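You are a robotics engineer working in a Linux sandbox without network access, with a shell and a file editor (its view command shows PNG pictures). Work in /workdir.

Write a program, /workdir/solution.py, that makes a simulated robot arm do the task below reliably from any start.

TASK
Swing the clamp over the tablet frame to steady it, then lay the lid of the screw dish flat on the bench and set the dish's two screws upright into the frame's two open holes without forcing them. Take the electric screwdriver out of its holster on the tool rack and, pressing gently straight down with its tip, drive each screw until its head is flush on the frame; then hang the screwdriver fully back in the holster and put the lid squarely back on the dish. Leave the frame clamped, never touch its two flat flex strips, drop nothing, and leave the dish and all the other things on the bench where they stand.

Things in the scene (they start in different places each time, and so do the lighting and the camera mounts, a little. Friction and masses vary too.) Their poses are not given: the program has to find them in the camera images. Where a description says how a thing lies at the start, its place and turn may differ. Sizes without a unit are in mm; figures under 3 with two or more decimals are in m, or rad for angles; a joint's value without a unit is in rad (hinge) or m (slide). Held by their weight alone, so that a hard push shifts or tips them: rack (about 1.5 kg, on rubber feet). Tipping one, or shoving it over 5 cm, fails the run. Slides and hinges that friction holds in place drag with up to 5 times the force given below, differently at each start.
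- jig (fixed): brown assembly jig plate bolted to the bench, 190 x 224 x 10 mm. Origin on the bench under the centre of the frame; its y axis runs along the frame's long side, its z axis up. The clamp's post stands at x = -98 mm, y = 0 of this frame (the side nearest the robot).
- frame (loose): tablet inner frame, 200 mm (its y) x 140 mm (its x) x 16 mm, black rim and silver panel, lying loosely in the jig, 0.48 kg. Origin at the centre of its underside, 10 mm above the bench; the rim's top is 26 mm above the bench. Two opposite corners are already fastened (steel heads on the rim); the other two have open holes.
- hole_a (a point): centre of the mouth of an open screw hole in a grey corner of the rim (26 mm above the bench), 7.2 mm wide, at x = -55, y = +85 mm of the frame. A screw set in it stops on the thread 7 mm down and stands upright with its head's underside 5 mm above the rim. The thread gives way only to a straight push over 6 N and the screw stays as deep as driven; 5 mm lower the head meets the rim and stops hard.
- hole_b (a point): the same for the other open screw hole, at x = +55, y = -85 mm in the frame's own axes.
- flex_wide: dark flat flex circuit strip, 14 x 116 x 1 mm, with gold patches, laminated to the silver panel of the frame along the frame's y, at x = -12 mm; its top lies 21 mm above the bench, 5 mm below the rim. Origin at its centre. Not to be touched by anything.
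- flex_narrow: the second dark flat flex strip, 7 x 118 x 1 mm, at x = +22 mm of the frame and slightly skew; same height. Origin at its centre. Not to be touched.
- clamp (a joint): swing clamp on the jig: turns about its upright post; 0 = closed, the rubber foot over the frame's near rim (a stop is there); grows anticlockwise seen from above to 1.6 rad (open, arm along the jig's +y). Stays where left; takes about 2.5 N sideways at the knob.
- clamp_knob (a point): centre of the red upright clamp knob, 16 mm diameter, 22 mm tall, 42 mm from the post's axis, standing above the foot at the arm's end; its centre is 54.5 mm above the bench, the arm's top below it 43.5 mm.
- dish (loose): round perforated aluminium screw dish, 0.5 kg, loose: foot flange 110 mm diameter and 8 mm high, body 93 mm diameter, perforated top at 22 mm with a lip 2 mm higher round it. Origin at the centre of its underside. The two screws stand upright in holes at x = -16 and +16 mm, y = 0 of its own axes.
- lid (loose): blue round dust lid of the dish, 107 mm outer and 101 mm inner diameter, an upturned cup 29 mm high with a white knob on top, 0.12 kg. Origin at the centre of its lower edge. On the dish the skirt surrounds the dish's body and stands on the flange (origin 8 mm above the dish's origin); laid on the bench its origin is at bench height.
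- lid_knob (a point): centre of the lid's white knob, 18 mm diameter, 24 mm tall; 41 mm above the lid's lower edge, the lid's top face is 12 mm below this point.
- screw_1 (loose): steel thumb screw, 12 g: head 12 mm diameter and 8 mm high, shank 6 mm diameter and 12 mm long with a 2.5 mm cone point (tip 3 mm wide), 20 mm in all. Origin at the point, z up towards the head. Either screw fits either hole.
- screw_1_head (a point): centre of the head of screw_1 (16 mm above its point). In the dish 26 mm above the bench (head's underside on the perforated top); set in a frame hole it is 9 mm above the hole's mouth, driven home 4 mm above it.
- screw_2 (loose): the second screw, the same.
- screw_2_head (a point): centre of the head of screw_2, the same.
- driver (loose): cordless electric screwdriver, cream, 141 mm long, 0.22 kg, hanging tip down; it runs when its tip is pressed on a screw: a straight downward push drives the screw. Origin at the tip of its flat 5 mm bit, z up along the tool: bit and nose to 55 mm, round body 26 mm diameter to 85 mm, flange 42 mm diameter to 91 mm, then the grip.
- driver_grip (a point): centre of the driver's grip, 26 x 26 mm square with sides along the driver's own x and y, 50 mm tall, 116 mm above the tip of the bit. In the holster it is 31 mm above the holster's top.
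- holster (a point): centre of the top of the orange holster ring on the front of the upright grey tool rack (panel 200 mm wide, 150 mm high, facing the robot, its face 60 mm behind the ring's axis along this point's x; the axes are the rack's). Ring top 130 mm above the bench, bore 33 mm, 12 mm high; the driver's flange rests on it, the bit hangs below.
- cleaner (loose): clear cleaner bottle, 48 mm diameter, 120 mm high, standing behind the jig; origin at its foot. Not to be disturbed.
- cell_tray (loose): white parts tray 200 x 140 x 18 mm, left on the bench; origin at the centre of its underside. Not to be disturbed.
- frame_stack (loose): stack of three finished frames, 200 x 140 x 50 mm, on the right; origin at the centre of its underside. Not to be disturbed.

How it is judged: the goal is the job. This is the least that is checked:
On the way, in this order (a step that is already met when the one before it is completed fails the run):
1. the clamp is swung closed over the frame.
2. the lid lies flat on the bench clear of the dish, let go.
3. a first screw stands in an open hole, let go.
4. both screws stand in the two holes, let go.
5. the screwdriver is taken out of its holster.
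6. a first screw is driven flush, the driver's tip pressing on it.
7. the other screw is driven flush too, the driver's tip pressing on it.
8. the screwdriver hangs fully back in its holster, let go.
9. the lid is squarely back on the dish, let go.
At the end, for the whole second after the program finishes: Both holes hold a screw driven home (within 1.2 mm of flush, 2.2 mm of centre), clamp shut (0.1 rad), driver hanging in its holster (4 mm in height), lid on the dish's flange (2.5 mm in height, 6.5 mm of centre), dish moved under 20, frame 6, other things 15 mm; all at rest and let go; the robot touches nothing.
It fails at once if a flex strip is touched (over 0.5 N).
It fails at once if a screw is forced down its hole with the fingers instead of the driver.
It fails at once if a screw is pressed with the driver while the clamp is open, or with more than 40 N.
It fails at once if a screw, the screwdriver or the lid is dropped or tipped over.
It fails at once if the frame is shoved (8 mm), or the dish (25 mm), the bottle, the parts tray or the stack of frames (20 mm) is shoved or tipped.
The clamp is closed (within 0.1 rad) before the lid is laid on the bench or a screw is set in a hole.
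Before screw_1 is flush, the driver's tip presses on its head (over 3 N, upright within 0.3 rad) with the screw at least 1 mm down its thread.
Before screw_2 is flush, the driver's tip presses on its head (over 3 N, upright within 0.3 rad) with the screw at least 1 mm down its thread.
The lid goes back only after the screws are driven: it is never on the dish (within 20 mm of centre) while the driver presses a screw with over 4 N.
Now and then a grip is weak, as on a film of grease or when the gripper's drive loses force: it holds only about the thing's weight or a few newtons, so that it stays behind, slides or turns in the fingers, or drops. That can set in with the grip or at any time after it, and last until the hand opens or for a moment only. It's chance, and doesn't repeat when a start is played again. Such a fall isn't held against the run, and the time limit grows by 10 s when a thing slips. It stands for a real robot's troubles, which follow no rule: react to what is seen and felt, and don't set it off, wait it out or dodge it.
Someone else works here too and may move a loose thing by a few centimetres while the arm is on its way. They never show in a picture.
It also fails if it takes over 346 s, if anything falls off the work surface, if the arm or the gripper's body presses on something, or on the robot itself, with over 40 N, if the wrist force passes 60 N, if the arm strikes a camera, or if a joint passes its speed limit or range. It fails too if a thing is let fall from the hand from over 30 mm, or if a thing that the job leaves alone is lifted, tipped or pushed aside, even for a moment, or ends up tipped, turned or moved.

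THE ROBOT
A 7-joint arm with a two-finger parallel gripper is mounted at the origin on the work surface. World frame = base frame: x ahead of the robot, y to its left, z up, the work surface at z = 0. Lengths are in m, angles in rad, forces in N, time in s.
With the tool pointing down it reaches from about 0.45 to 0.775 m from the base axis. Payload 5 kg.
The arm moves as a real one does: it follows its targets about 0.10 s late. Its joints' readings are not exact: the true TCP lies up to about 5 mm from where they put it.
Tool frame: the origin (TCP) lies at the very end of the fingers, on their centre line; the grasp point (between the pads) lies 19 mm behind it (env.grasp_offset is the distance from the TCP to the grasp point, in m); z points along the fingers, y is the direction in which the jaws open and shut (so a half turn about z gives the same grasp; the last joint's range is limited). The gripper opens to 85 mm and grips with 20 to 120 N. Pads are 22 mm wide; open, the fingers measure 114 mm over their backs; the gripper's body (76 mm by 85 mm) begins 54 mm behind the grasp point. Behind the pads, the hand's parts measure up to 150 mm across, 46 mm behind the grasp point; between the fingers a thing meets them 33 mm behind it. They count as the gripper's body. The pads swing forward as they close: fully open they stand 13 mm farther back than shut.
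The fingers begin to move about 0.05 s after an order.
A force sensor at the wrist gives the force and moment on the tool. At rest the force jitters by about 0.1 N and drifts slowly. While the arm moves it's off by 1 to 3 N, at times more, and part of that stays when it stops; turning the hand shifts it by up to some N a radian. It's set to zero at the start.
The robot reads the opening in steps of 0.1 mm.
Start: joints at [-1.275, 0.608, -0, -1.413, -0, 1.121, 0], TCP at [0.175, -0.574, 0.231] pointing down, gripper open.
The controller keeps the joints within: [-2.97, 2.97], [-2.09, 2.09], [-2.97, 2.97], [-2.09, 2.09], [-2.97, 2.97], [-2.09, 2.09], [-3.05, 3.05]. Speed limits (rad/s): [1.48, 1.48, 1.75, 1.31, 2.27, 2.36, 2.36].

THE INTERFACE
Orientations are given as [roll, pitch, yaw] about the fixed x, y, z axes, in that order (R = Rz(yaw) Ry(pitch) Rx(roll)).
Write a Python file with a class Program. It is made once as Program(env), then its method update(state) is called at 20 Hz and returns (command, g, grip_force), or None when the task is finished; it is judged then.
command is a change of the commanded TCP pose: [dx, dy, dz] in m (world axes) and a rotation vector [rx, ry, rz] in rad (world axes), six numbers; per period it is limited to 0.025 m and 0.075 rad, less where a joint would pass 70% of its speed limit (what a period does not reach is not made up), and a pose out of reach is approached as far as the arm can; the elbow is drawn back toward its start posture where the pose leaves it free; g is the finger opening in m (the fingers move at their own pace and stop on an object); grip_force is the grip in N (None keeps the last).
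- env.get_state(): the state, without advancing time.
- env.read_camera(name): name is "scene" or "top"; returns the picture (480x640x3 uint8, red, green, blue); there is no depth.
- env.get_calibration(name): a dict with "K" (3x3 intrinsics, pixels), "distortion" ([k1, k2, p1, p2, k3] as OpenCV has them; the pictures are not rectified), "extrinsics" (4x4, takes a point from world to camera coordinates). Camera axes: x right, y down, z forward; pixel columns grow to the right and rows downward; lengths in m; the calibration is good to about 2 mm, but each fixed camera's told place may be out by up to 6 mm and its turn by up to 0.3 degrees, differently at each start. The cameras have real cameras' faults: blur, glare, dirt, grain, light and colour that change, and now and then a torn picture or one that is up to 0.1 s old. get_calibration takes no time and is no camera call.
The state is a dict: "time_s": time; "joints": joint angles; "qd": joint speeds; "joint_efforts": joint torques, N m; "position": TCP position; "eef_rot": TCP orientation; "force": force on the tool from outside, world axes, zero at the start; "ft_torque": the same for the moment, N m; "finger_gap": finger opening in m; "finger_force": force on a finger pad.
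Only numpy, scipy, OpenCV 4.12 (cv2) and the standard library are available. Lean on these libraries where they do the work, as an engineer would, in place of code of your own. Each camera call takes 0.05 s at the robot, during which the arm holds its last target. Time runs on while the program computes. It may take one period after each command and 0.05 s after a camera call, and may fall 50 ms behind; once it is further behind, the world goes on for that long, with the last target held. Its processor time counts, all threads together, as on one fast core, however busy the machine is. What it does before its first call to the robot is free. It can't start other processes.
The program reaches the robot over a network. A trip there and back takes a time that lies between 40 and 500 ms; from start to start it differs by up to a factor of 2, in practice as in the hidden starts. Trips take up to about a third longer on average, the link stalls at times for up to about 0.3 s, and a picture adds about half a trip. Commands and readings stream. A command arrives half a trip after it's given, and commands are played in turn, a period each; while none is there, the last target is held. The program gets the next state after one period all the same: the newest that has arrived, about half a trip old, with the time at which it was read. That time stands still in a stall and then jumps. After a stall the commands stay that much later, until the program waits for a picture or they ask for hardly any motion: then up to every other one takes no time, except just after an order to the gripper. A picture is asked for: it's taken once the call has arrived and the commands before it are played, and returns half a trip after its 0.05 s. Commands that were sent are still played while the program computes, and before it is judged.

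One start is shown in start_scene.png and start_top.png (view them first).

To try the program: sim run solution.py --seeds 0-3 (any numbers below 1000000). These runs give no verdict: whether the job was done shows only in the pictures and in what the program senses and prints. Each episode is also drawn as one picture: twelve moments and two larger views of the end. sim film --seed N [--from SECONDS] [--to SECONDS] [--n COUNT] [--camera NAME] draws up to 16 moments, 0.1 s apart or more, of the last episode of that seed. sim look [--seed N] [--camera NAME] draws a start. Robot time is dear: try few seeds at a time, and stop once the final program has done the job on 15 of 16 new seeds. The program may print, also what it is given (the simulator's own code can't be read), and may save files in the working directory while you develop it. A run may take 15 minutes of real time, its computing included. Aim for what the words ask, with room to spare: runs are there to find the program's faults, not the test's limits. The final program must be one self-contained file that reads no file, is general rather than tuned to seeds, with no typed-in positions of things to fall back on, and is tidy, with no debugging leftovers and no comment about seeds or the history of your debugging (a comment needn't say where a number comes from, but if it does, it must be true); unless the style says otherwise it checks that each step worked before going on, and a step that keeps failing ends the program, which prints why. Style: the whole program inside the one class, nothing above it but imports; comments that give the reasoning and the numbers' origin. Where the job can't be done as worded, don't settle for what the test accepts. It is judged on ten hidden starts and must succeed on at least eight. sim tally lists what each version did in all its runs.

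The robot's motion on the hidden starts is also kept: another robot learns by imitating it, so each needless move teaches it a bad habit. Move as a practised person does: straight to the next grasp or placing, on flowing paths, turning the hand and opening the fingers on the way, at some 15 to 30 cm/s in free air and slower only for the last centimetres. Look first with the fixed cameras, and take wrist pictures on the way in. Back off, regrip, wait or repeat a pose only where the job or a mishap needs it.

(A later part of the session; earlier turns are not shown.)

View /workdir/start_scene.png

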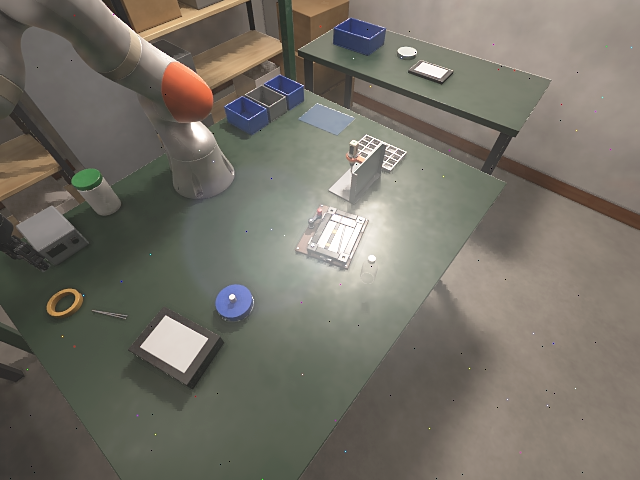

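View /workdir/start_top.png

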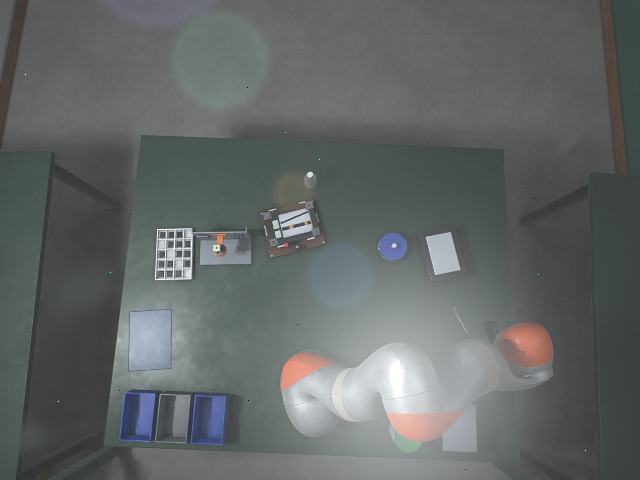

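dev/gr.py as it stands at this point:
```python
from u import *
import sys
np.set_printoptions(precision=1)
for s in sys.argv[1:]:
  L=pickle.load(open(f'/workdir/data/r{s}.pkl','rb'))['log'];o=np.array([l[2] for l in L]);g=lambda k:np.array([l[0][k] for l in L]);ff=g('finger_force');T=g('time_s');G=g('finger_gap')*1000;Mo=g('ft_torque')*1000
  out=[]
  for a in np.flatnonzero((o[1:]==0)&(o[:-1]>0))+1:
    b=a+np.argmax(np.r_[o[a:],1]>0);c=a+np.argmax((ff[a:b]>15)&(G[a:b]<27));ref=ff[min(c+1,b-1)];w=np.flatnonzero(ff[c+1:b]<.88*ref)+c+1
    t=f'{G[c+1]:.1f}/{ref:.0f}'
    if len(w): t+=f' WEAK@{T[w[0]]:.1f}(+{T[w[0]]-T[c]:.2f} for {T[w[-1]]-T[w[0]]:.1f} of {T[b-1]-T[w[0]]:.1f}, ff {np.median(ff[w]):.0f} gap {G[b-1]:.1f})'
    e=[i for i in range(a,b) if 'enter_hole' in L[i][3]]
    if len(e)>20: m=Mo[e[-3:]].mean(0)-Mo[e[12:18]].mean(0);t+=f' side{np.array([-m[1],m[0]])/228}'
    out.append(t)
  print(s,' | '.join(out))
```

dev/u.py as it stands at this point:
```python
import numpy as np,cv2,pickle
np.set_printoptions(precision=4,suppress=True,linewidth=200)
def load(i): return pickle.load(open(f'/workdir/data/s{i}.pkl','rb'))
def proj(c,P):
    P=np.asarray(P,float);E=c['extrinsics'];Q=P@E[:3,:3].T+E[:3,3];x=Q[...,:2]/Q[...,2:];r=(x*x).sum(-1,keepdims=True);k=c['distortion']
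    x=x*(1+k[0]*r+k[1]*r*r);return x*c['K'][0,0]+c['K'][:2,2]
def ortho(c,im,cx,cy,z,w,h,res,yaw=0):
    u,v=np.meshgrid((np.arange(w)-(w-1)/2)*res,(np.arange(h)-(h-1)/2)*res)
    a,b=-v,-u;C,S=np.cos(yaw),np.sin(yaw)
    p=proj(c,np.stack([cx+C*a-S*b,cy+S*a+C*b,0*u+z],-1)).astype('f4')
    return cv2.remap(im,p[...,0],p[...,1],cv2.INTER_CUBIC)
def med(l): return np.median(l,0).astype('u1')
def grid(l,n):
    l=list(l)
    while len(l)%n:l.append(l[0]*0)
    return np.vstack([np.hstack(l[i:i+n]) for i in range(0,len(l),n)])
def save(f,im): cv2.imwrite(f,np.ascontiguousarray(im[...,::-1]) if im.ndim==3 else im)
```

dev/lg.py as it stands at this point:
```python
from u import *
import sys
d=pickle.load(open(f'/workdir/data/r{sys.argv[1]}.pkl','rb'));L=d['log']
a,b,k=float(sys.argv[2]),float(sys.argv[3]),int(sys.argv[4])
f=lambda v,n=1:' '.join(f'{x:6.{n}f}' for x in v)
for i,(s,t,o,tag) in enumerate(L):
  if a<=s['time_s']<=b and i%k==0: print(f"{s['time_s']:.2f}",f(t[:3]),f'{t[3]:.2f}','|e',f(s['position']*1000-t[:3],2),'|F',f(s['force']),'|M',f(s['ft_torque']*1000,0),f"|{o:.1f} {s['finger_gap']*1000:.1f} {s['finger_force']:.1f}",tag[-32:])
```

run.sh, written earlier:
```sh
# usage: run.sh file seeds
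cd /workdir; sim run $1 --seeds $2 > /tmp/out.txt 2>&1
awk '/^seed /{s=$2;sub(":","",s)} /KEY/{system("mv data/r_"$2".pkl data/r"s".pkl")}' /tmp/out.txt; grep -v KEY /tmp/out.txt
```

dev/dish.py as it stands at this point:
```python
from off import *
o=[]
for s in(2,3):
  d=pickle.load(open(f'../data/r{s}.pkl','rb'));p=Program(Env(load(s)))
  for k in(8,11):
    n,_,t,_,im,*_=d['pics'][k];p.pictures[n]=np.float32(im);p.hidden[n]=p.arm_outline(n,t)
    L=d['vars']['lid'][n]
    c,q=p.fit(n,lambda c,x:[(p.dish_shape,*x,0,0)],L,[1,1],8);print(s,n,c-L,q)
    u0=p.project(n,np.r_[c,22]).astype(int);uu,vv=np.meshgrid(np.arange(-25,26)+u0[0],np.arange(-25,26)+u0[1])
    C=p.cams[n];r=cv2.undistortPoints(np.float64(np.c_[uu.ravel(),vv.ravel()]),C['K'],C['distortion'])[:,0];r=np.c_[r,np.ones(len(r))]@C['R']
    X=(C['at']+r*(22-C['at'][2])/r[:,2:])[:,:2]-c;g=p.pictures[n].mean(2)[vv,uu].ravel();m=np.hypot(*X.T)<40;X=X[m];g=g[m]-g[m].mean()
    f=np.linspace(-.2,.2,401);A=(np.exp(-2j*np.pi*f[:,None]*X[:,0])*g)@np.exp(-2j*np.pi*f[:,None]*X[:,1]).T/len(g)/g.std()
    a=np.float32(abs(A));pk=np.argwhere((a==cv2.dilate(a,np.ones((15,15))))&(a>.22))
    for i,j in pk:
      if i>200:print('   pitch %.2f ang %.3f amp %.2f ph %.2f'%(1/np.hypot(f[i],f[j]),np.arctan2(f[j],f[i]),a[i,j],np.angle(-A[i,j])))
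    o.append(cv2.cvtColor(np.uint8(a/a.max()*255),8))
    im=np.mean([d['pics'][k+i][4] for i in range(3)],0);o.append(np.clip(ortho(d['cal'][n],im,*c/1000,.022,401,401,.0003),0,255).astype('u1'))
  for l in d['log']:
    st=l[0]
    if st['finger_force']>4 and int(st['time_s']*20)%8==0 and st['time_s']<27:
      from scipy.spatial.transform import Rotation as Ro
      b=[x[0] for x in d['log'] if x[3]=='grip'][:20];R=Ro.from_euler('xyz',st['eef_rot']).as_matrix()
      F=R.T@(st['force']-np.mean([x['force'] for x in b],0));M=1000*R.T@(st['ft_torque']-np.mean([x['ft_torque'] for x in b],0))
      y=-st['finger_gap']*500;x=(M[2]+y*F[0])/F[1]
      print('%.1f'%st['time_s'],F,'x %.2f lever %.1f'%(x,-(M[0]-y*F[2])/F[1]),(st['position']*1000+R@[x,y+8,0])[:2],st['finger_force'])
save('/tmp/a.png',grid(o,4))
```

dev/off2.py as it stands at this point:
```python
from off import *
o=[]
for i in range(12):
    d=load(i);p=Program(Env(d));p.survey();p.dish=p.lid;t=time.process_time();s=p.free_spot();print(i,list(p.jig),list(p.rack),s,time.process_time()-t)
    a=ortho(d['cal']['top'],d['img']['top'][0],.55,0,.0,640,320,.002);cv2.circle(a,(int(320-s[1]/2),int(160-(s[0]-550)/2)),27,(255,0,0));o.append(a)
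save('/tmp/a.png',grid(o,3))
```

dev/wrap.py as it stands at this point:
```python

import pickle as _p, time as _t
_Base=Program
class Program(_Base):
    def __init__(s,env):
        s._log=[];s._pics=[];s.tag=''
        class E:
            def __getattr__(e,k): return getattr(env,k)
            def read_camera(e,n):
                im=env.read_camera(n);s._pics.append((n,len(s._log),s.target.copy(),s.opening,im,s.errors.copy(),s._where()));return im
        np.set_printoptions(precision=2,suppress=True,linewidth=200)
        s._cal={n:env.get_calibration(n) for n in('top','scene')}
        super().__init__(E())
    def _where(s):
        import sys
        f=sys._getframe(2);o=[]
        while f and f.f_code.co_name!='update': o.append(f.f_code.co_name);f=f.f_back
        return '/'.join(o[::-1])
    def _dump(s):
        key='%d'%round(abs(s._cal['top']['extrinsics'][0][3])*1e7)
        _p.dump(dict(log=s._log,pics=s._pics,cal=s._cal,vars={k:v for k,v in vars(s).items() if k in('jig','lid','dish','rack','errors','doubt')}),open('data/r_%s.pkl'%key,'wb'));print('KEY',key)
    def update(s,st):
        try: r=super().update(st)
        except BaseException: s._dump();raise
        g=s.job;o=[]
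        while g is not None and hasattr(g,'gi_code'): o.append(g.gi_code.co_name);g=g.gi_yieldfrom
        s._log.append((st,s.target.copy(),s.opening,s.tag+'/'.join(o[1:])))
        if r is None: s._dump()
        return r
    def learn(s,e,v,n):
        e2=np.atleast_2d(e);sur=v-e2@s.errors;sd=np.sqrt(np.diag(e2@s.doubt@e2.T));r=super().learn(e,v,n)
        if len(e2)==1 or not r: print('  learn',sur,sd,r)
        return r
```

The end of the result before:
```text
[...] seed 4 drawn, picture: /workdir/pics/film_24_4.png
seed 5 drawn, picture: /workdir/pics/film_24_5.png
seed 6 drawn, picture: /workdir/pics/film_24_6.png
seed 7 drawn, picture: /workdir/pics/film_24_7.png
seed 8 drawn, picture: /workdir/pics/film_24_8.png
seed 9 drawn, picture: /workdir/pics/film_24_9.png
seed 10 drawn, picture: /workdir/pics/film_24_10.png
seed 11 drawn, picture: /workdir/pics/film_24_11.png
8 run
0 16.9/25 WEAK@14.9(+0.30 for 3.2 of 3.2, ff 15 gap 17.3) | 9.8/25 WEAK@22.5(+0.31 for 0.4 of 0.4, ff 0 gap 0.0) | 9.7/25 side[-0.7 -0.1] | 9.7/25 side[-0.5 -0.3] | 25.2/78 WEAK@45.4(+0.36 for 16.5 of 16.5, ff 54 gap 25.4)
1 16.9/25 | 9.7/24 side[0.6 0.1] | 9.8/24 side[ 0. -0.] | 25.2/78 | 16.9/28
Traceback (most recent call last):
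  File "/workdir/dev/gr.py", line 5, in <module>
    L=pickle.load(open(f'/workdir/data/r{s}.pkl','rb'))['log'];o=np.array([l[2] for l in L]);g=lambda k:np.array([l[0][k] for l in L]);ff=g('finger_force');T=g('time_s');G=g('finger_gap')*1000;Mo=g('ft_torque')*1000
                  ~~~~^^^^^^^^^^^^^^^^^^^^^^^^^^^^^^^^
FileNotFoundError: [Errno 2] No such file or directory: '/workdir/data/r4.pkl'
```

```bash
cd /workdir/dev; python3 gr.py 5 6 7 8 9 10 11; cd ..; sim film --seed 4 --from 18 --to 26.2 --n 4 --camera scene; cd dev; cat > dv.py <<'E'
from u import *
import sys
o=[]
for s in sys.argv[1:]:
  d=pickle.load(open(f'../data/r{s}.pkl','rb'))
  for n,i,t,_,im,_,w in d['pics'][5:]:
    if 'driver' in w or 'cover' in w or 'drive' in w: continue
    c=proj(d['cal'][n],np.r_[next(iter(d['vars']['dish'].values()))[:2],22]/1000).astype(int);h=32
    a=cv2.resize(im[c[1]-h:c[1]+h,c[0]-h:c[0]+h],(384,384),interpolation=cv2.INTER_CUBIC);cv2.putText(a,f'{s} {d["log"][i-1][0]["time_s"]:.1f}',(3,15),0,.5,(255,0,0));o.append(a)
save('/tmp/a.png',grid(o,5))
E
python3 dv.py 9 11 6
```

View /tmp/a.png

```bash
cd /workdir; cp $(ls -t pics/part_* | head -1) /tmp/b.png
```

View /tmp/b.png

```text
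5 16.9/25 | 10.1/20 side[ 0. -0.] | 10.1/20 side[0. 0.] | 25.2/78 | 16.9/25 WEAK@62.2(+0.24 for 0.4 of 0.4, ff 5 gap 0.2) | 16.9/25
6 16.9/25 | 10.1/20 WEAK@23.9(+0.30 for 0.5 of 0.5, ff 12 gap 10.7) | 10.1/20 WEAK@28.7(+0.59 for 0.5 of 0.5, ff 13 gap 10.6) | 10.1/20 side[-0.5 -0.4] | 10.1/20 side[-0.4 -0.6] | 25.2/78 | 16.9/25
7 16.9/25 | 10.1/20 side[0.5 0.2] | 10.1/20 WEAK@32.9(+0.25 for 0.5 of 0.5, ff 0 gap 0.0) | 10.1/20 side[-0. -0.] | 25.2/78 | 16.9/25
8 16.9/25 | 10.1/20 side[-0.4 -0.2] | 10.1/20 side[-0.3  0.1] | 25.2/78 | 16.9/25
9 16.9/25 | 10.1/20 WEAK@25.6(+0.29 for 0.5 of 0.5, ff 0 gap 0.0) | 10.1/20 side[0.5 0.5] | 10.1/20 side[0. 0.] | 25.2/78 | 16.9/25
10 16.9/25 | 10.1/20 side[0. 0.] | 10.1/20 side[ 0. -0.] | 25.2/78 | 16.9/25 WEAK@65.0(+2.65 for 0.0 of 0.0, ff 13 gap 17.4)
11 16.9/25 | 10.1/20 WEAK@25.0(+2.25 for 0.1 of 0.4, ff 2 gap 9.3) | 26.0/0 | 26.0/0 | 26.0/0
picture: /workdir/pics/part_1_4.png
```

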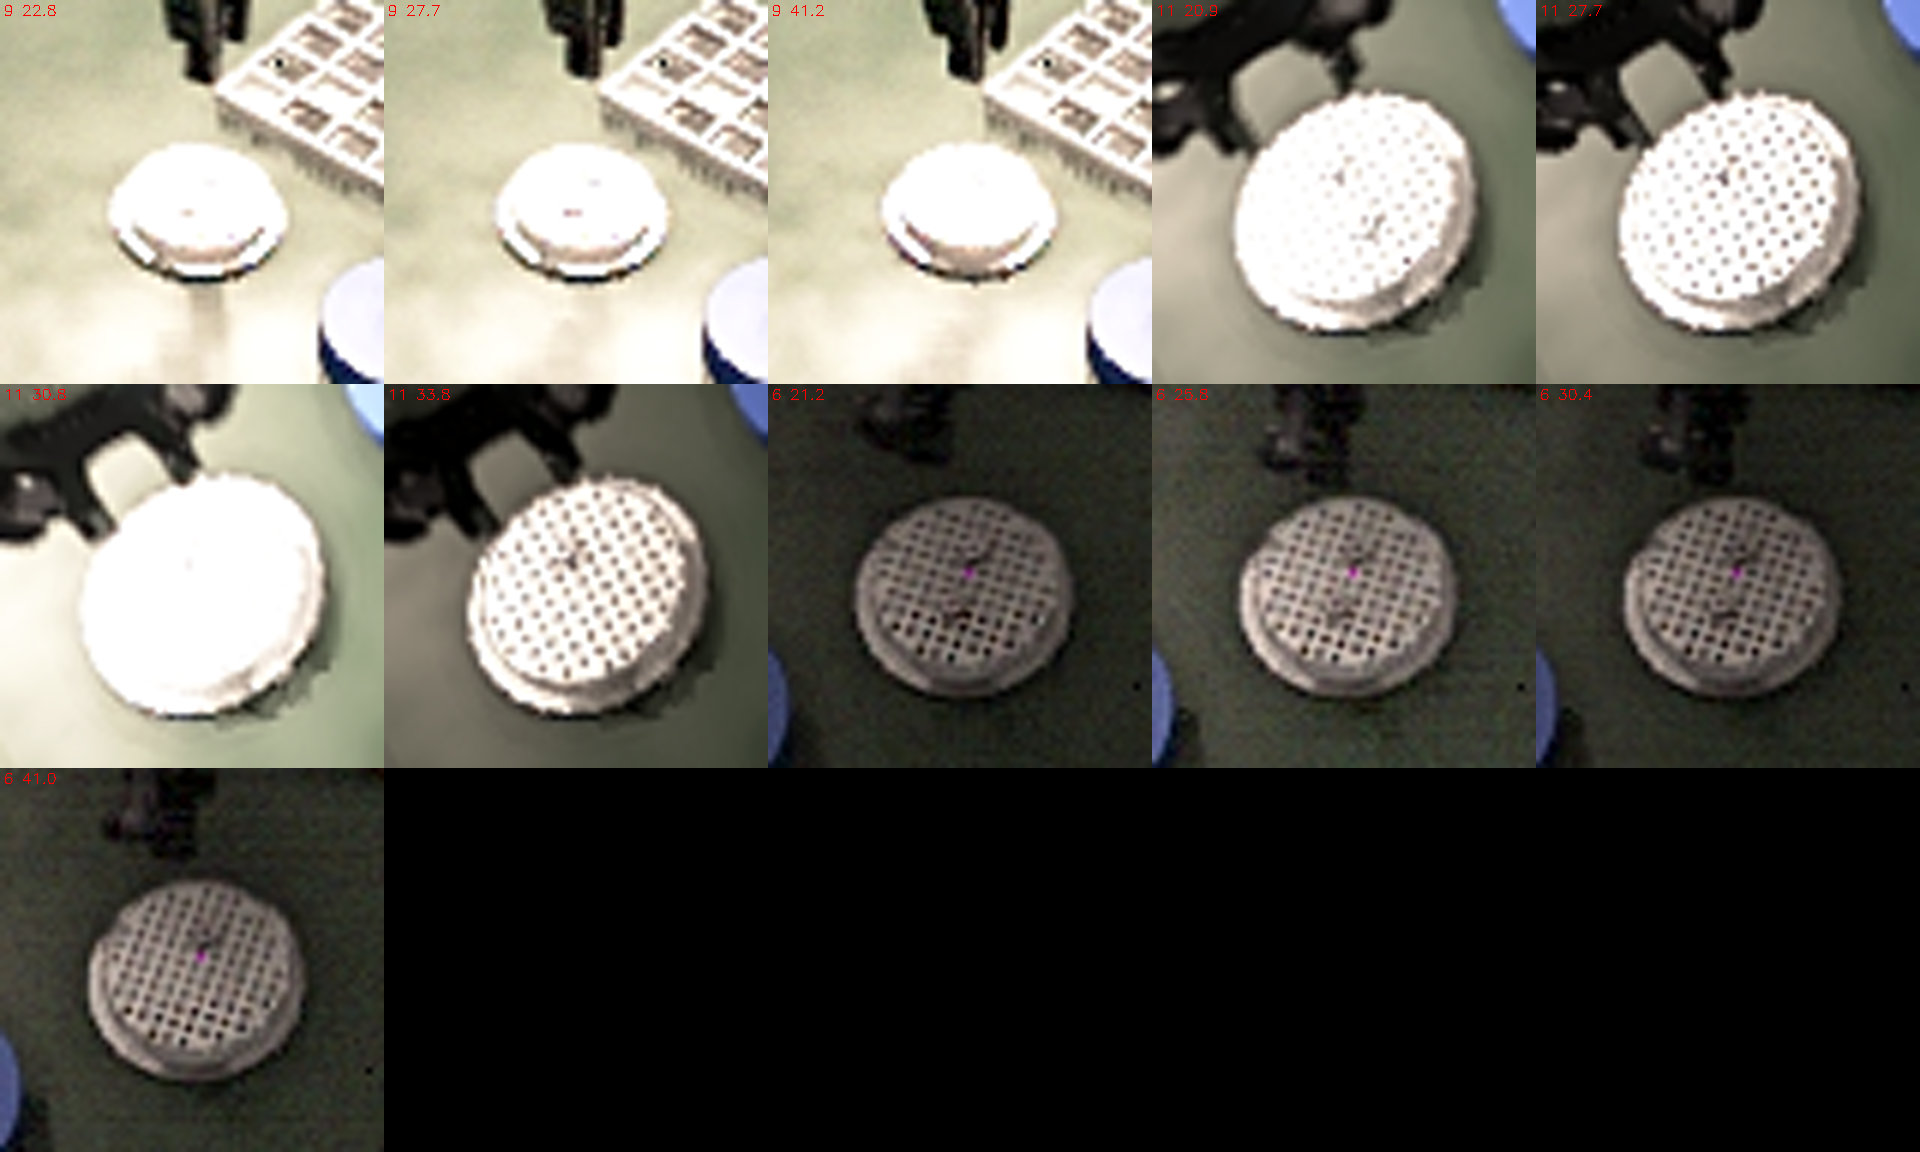

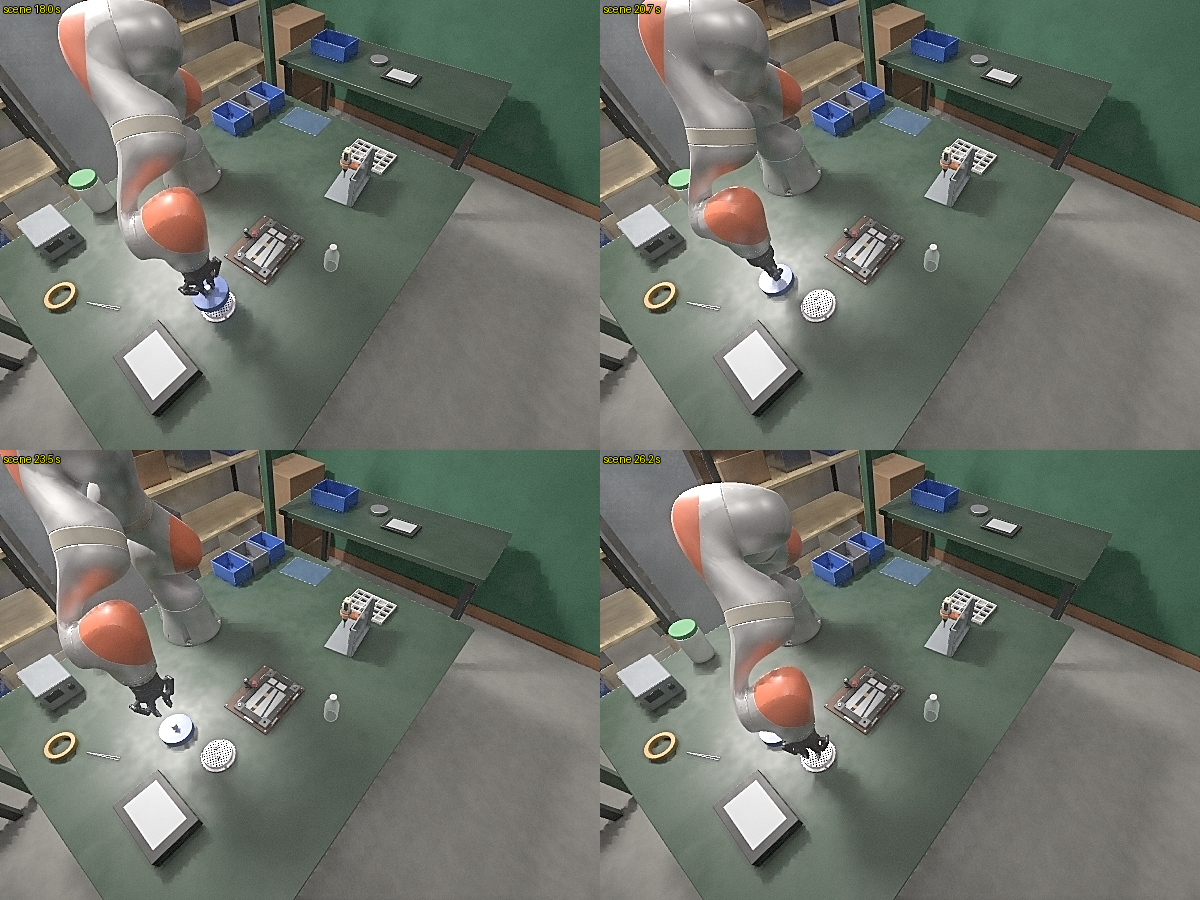

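```bash
cd /workdir/dev; python3 lg.py 11 24.85 25.5 1; python3 lg.py 10 64.7 65.6 2; python3 lg.py 9 32.5 38 4
python3 - <<'E'
s=open('wrap.py').read()
s=s.replace("        if r is None: s._dump()","        if r is None or (np.linalg.norm(st['force'])>42 and not hasattr(s,'_d')): s._d=1;s._dump()")
open('wrap.py','w').write(s)
E
cat > e2.py <<'E'
    def work(s):
        s.survey()
        L=s.reach(s.lid,37);s.opening=36
        yield from s.move(*s.route(L,100,0))
        for i in range(3):
            h=yield from s.take_lid(0,8,False)
            yield from s.move(s.here(60));yield from s.hold(.5)
            if h and not s.slipped: break
            yield from s.move(s.here(42));yield from s.release(36);yield from s.hold(.5)
        P=np.array([L[0],L[1]+80,130,0.]);yield from s.move(s.here(130))
        def meas(n):
            yield from s.hold(.2);s.look(['scene'],2);p=s.target[:2];e=s.expect('scene',p,130)
            r,q=s.fit('scene',s.lid_model(130-h),np.r_[e,0],[1,1,0],10);print(n,r[:2]-e,round(q,2),s.slipped)
        for d in([30,0,0,0],[-30,0,0,0],[0,30,0,0],[0,-30,0,0],[0,0,30,0],[0,0,-20,0]):
            yield from s.move(P+d);yield from s.move(P);yield from meas(d)
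        for a in(-1.57,0,1.57,3.14):
            yield from s.move(P+[0,0,0,a]);yield from meas(a)
E
cat ../solution.py wrap.py e2.py > t.py; sh run.sh dev/t.py 3 ; cp ../data/r10.pkl /tmp/; sh run.sh dev/t.py 10; cp /tmp/r10.pkl ../data/
python3 - <<'E'
from u import *
d=pickle.load(open('../data/r11.pkl','rb'))
save('/tmp/a.png',np.hstack([ortho(d['cal']['scene'],d['pics'][k][4],.62,.03,.02,900,900,.0005) for k in(5,-1)]))
E
```

View /tmp/a.png

```text
24.88  616.7   -5.0  150.0 -0.23 |e  -2.77 -87.13   0.02 |F    0.0   -0.0   -0.8 |M     -6     19     -3 |0.0 10.1 19.5 insist/set_screw/carry
24.93  617.2    8.9  150.0 -0.23 |e  -2.77 -87.12   0.02 |F    0.3    0.1    0.1 |M     -3     18      4 |0.0 10.3 17.4 insist/set_screw/carry
24.97  617.6   19.9  150.0 -0.23 |e  -2.76 -86.68   0.03 |F    0.1   -0.0    0.5 |M      3      9      5 |0.0 11.6 2.9 insist/set_screw/carry
25.02  617.9   28.2  150.0 -0.23 |e  -2.43 -78.84   0.06 |F    1.4    0.7    0.3 |M     -6     13      6 |0.0 11.9 0.4 insist/set_screw/carry
25.07  618.1   33.8  150.0 -0.23 |e  -2.27 -72.85   0.03 |F    1.1    0.7   -0.8 |M     -8     11      6 |0.0 9.3 19.6 insist/set_screw/carry
25.12  618.1   36.5  150.0 -0.23 |e  -1.81 -59.48   0.02 |F    0.6    0.0   -0.2 |M     -6      7      1 |0.0 9.3 19.5 insist/set_screw/carry
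25.17  618.1   36.5  150.0 -0.23 |e  -1.45 -47.94   0.02 |F    1.9    0.1    0.1 |M      3     20     -4 |0.0 9.3 19.5 insist/set_screw/carry/hold
25.23  618.1   36.5  150.0 -0.23 |e  -0.91 -32.41   0.04 |F    1.6    1.6    0.8 |M     74     11      6 |0.0 9.3 19.5 insist/set_screw/carry/hold
25.27  618.1   36.5  150.0 -0.23 |e  -0.63 -22.69   0.02 |F    1.5    0.9    0.5 |M    106      5     -4 |0.0 9.3 19.5 insist/set_screw/carry/hold
25.32  618.1   36.5  150.0 -0.23 |e  -0.37 -13.24   0.01 |F    0.7    1.9    0.0 |M    114      9     -1 |0.0 9.3 19.5 insist/set_screw/carry/hold
25.38  618.1   36.5  150.0 -0.23 |e  -0.16  -5.60   0.01 |F    0.5    2.3   -0.3 |M    113      1      2 |0.0 9.3 19.5 insist/set_screw/carry/hold
25.42  618.1   36.5  150.0 -0.23 |e  -0.09  -2.41  -0.00 |F    1.2    2.1   -0.3 |M    113     11      3 |0.0 9.3 19.5 insist/set_screw/carry/hold
25.47  618.1   36.5  150.0 -0.23 |e  -0.04  -0.75   0.01 |F    1.1    1.2    0.1 |M     48     13      0 |26.0 9.3 19.5 insist/set_screw/release/hold
64.70  644.4  273.3   41.6 0.10 |e  -0.09  -0.03   3.51 |F    0.8   -1.7   -2.1 |M     21     32     59 |0.0 16.9 24.5 over_dish/move_lid/set_down/feel
64.79  644.4  273.3   41.4 0.10 |e  -0.18  -0.07   1.06 |F    0.7   -1.6   -2.0 |M     29     28     48 |0.0 16.9 24.5 over_dish/move_lid/set_down/feel
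64.90  644.4  273.3   41.2 0.10 |e  -0.10  -0.03   0.63 |F    0.9   -1.6   -1.2 |M     25     27     56 |0.0 16.9 24.5 over_dish/move_lid/set_down/feel
65.00  644.4  273.3   40.9 0.10 |e  -0.07  -0.02   0.62 |F    0.8   -1.6   -1.1 |M     23     33     58 |0.0 16.9 24.5 over_dish/move_lid/set_down/feel
65.10  644.4  273.3   40.7 0.10 |e  -0.07  -0.02   0.61 |F    0.6   -1.6   -0.6 |M      8     29     51 |0.0 17.4 12.5 over_dish/move_lid/set_down/feel
65.20  644.4  273.3   40.7 0.10 |e  -0.02  -0.01   0.47 |F    0.4   -1.7    1.4 |M    -39     68     50 |36.0 17.4 11.3 cover_dish/move_lid/release/hold
65.30  644.4  273.3   40.7 0.10 |e   0.02  -0.02   0.27 |F    0.6   -1.9    1.3 |M    -33     29     48 |36.0 17.4 11.3 cover_dish/move_lid/release/hold
65.40  644.4  273.3   41.6 0.10 |e  -0.01   0.00  -0.81 |F    0.7   -1.5    0.1 |M     27     22     57 |36.0 23.3 0.0 insist/cover_dish/move
65.50  644.4  273.3   47.8 0.10 |e  -0.02  -0.00  -7.15 |F    0.6   -1.5    0.2 |M     20     26     53 |36.0 35.7 0.0 insist/cover_dish/move
65.60  644.4  273.3   60.5 0.10 |e  -0.05   0.00 -19.78 |F    0.5   -1.4   -0.2 |M     19     22     50 |36.0 36.0 0.0 insist/cover_dish/move
32.63  699.7  -53.2   75.6 0.17 |e -11.34  19.71  69.36 |F   -1.2    1.9    0.3 |M    -74    -42    -21 |0.0 10.1 19.5 insist/set_screw/carry
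32.84  699.7  -53.2   56.1 0.17 |e  -1.17   2.22  63.80 |F    0.2    1.4    0.5 |M    -62    -25    -20 |0.0 10.1 19.5 insist/set_screw/carry
33.04  699.7  -53.2   47.2 0.17 |e  -0.10   0.03  31.77 |F   -0.9    3.3   -1.7 |M    -16     -4    -30 |0.0 10.1 19.5 insist/set_screw/carry
33.23  699.7  -53.2   41.9 0.17 |e  -0.19   0.03  15.83 |F   -0.8    1.9   -1.6 |M    -25    -10    -14 |0.0 10.1 19.5 insist/set_screw/enter_hole/feel
33.42  699.7  -53.2   41.4 0.17 |e  -0.04   0.00   7.17 |F   -1.7    1.9   -1.0 |M    -23    -11    -23 |0.0 10.1 19.5 insist/set_screw/enter_hole/feel
33.63  699.7  -53.2   41.0 0.17 |e  -0.10   0.01   1.16 |F   -1.2    2.4   -0.6 |M    -16     -1    -24 |0.0 10.1 19.5 insist/set_screw/enter_hole/feel
33.83  699.7  -53.2   40.5 0.17 |e  -0.03   0.00   0.94 |F   -1.3    2.2   -0.0 |M    -20     -0    -23 |0.0 10.1 19.5 insist/set_screw/enter_hole/feel
34.04  699.7  -53.2   40.1 0.17 |e  -0.03  -0.00   0.92 |F   -1.6    2.1   -0.2 |M    -23    -12    -18 |0.0 10.1 19.5 insist/set_screw/enter_hole/feel
34.22  699.7  -53.2   39.6 0.17 |e  -0.02  -0.01   0.97 |F   -1.5    2.1   -0.3 |M    -15    -12    -15 |0.0 10.1 19.5 insist/set_screw/enter_hole/feel
34.44  699.7  -53.2   39.4 0.17 |e   0.04  -0.01   0.78 |F   -1.5    2.2    2.3 |M      0     12    -20 |0.0 10.1 19.7 insist/set_screw/enter_hole/hold
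34.63  699.7  -53.2   39.4 0.17 |e   0.14  -0.00   0.49 |F   -1.5    2.5    5.0 |M      3     22    -30 |0.0 10.1 20.0 insist/set_screw/enter_hole/hold
34.84  700.1  -53.2   41.2 0.17 |e  -0.23  -0.00  -1.47 |F   -1.4    2.5    6.2 |M      5     34    -23 |0.0 10.1 20.1 insist/set_screw/enter_hole/move
35.04  702.3  -53.2   41.3 0.17 |e  -2.38  -0.03  -1.59 |F   -1.3    2.3    6.1 |M    -10     34    -26 |0.0 10.1 20.1 insist/set_screw/enter_hole/hold
35.24  702.3  -53.2   41.3 0.17 |e  -1.95  -0.02  -0.50 |F   -1.6    2.5   -0.4 |M    -27      8    -21 |0.0 10.1 19.5 insist/set_screw/enter_hole/hold
35.44  702.3  -53.2   41.1 0.17 |e  -0.08   0.01   0.19 |F   -1.7    2.3   -0.7 |M    -21    -19    -18 |0.0 10.1 19.5 insist/set_screw/enter_hole/feel
35.63  702.3  -53.2   40.6 0.17 |e  -0.04  -0.00   0.64 |F   -1.7    2.3   -0.8 |M    -21    -10    -17 |0.0 10.1 19.5 insist/set_screw/enter_hole/feel
35.84  702.3  -53.2   40.2 0.17 |e  -0.02   0.01   0.91 |F   -1.8    2.4   -0.7 |M    -24    -11    -18 |0.0 10.1 19.5 insist/set_screw/enter_hole/feel
36.04  702.3  -53.2   39.7 0.17 |e  -0.03   0.00   0.92 |F   -2.0    2.3   -0.7 |M    -25    -13     -9 |0.0 10.1 19.5 insist/set_screw/enter_hole/feel
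36.23  702.3  -53.2   39.3 0.17 |e  -0.03   0.01   0.93 |F   -1.6    2.4   -0.7 |M    -25    -16    -27 |0.0 10.1 19.5 insist/set_screw/enter_hole/feel
36.44  702.3  -53.2   38.8 0.17 |e  -0.03  -0.00   0.91 |F   -1.8    2.1   -0.4 |M    -24    -11    -18 |0.0 10.1 19.5 insist/set_screw/enter_hole/feel
36.63  702.3  -53.2   38.4 0.17 |e  -0.02   0.01   0.93 |F   -1.7    2.3   -0.6 |M     -7    -21    -24 |0.0 10.1 19.5 insist/set_screw/enter_hole/feel
36.84  702.3  -53.2   37.9 0.17 |e  -0.01  -0.00   1.14 |F   -1.5    2.6   -0.3 |M      3    -31    -23 |0.0 10.1 19.5 insist/set_screw/enter_hole/feel
37.03  702.3  -53.2   37.5 0.17 |e   0.02   0.03   0.96 |F   -1.2    2.9   -0.0 |M     71   -102    -22 |0.0 10.1 19.5 insist/set_screw/enter_hole/feel
37.24  702.3  -53.2   37.0 0.17 |e   0.06   0.07   0.96 |F   -1.0    3.1    0.4 |M    131   -158    -21 |0.0 10.1 19.5 insist/set_screw/enter_hole/feel
37.44  702.3  -53.2   36.6 0.17 |e   0.03   0.05   0.94 |F   -0.9    3.1   -0.1 |M     91   -122    -28 |0.0 10.1 19.5 insist/set_screw/enter_hole/feel
37.63  702.3  -53.2   36.1 0.17 |e   0.02   0.05   0.96 |F   -0.9    3.0   -0.5 |M     93   -123    -27 |0.0 10.1 19.5 insist/set_screw/enter_hole/feel
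37.83  702.3  -53.2   35.7 0.17 |e   0.02   0.05   0.95 |F   -0.7    3.0   -0.4 |M     89   -122    -24 |0.0 10.1 19.5 insist/set_screw/enter_hole/feel
seed 3: stopped at 18.83 s: the program stopped with an error, or used up its computing time (18.83 s, 0.36 s of it while the program computed)
  peaks (forces smoothed over 0.04 s; joint_speed as a share of its limit): {'wrist_N': 1.8, 'joint_speed': 0.51}
  printed:
    Traceback (most recent call last):
      File "/workdir/dev/t.py", line 1063, in update
        try: r=super().update(st)
               ~~~~~~~~~~~~~~^^^^
      File "/workdir/dev/t.py", line 59, in update
        pose = next(self.job, None)
      File "/workdir/dev/t.py", line 1088, in work
        yield from s.move(P+d);yield from s.move(P);yield from meas(d)
                                                    ^^^^^^^^^^^^^^^^^^
      File "/workdir/dev/t.py", line 1086, in meas
        r,q=s.fit('scene',s.lid_model(130-h),np.r_[e,0],[1,1,0],10);print(n,r[:2]-e,round(q,2),s.slipped)
                                      ~~~^~
    TypeError: unsupported operand type(s) for -: 'int' and 'NoneType'
seed 3 drawn, picture: /workdir/pics/film_25_3.png
1 run
seed 10: ran (28.42 s, 0.41 s of it while the program computed)
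  peaks (forces smoothed over 0.04 s; joint_speed as a share of its limit): {'wrist_N': 3.03, 'joint_speed': 0.6}
  printed:
    [30, 0, 0, 0] [-1.03  3.49] 0.7 False
    [-30, 0, 0, 0] [-0.9   3.41] 0.69 False
    [0, 30, 0, 0] [-0.96  3.48] 0.7 False
    [0, -30, 0, 0] [-0.99  3.4 ] 0.7 False
    [0, 0, 30, 0] [-0.89  3.47] 0.69 False
    [0, 0, -20, 0] [-1.    3.33] 0.71 False
    -1.57 [5.08 9.87] 0.7 False
    0 [-0.98  3.38] 0.7 False
    1.57 [ 4.97 -2.26] 0.69 False
    3.14 [10.49  3.43] 0.68 False
seed 10 drawn, picture: /workdir/pics/film_26_10.png
1 run
```

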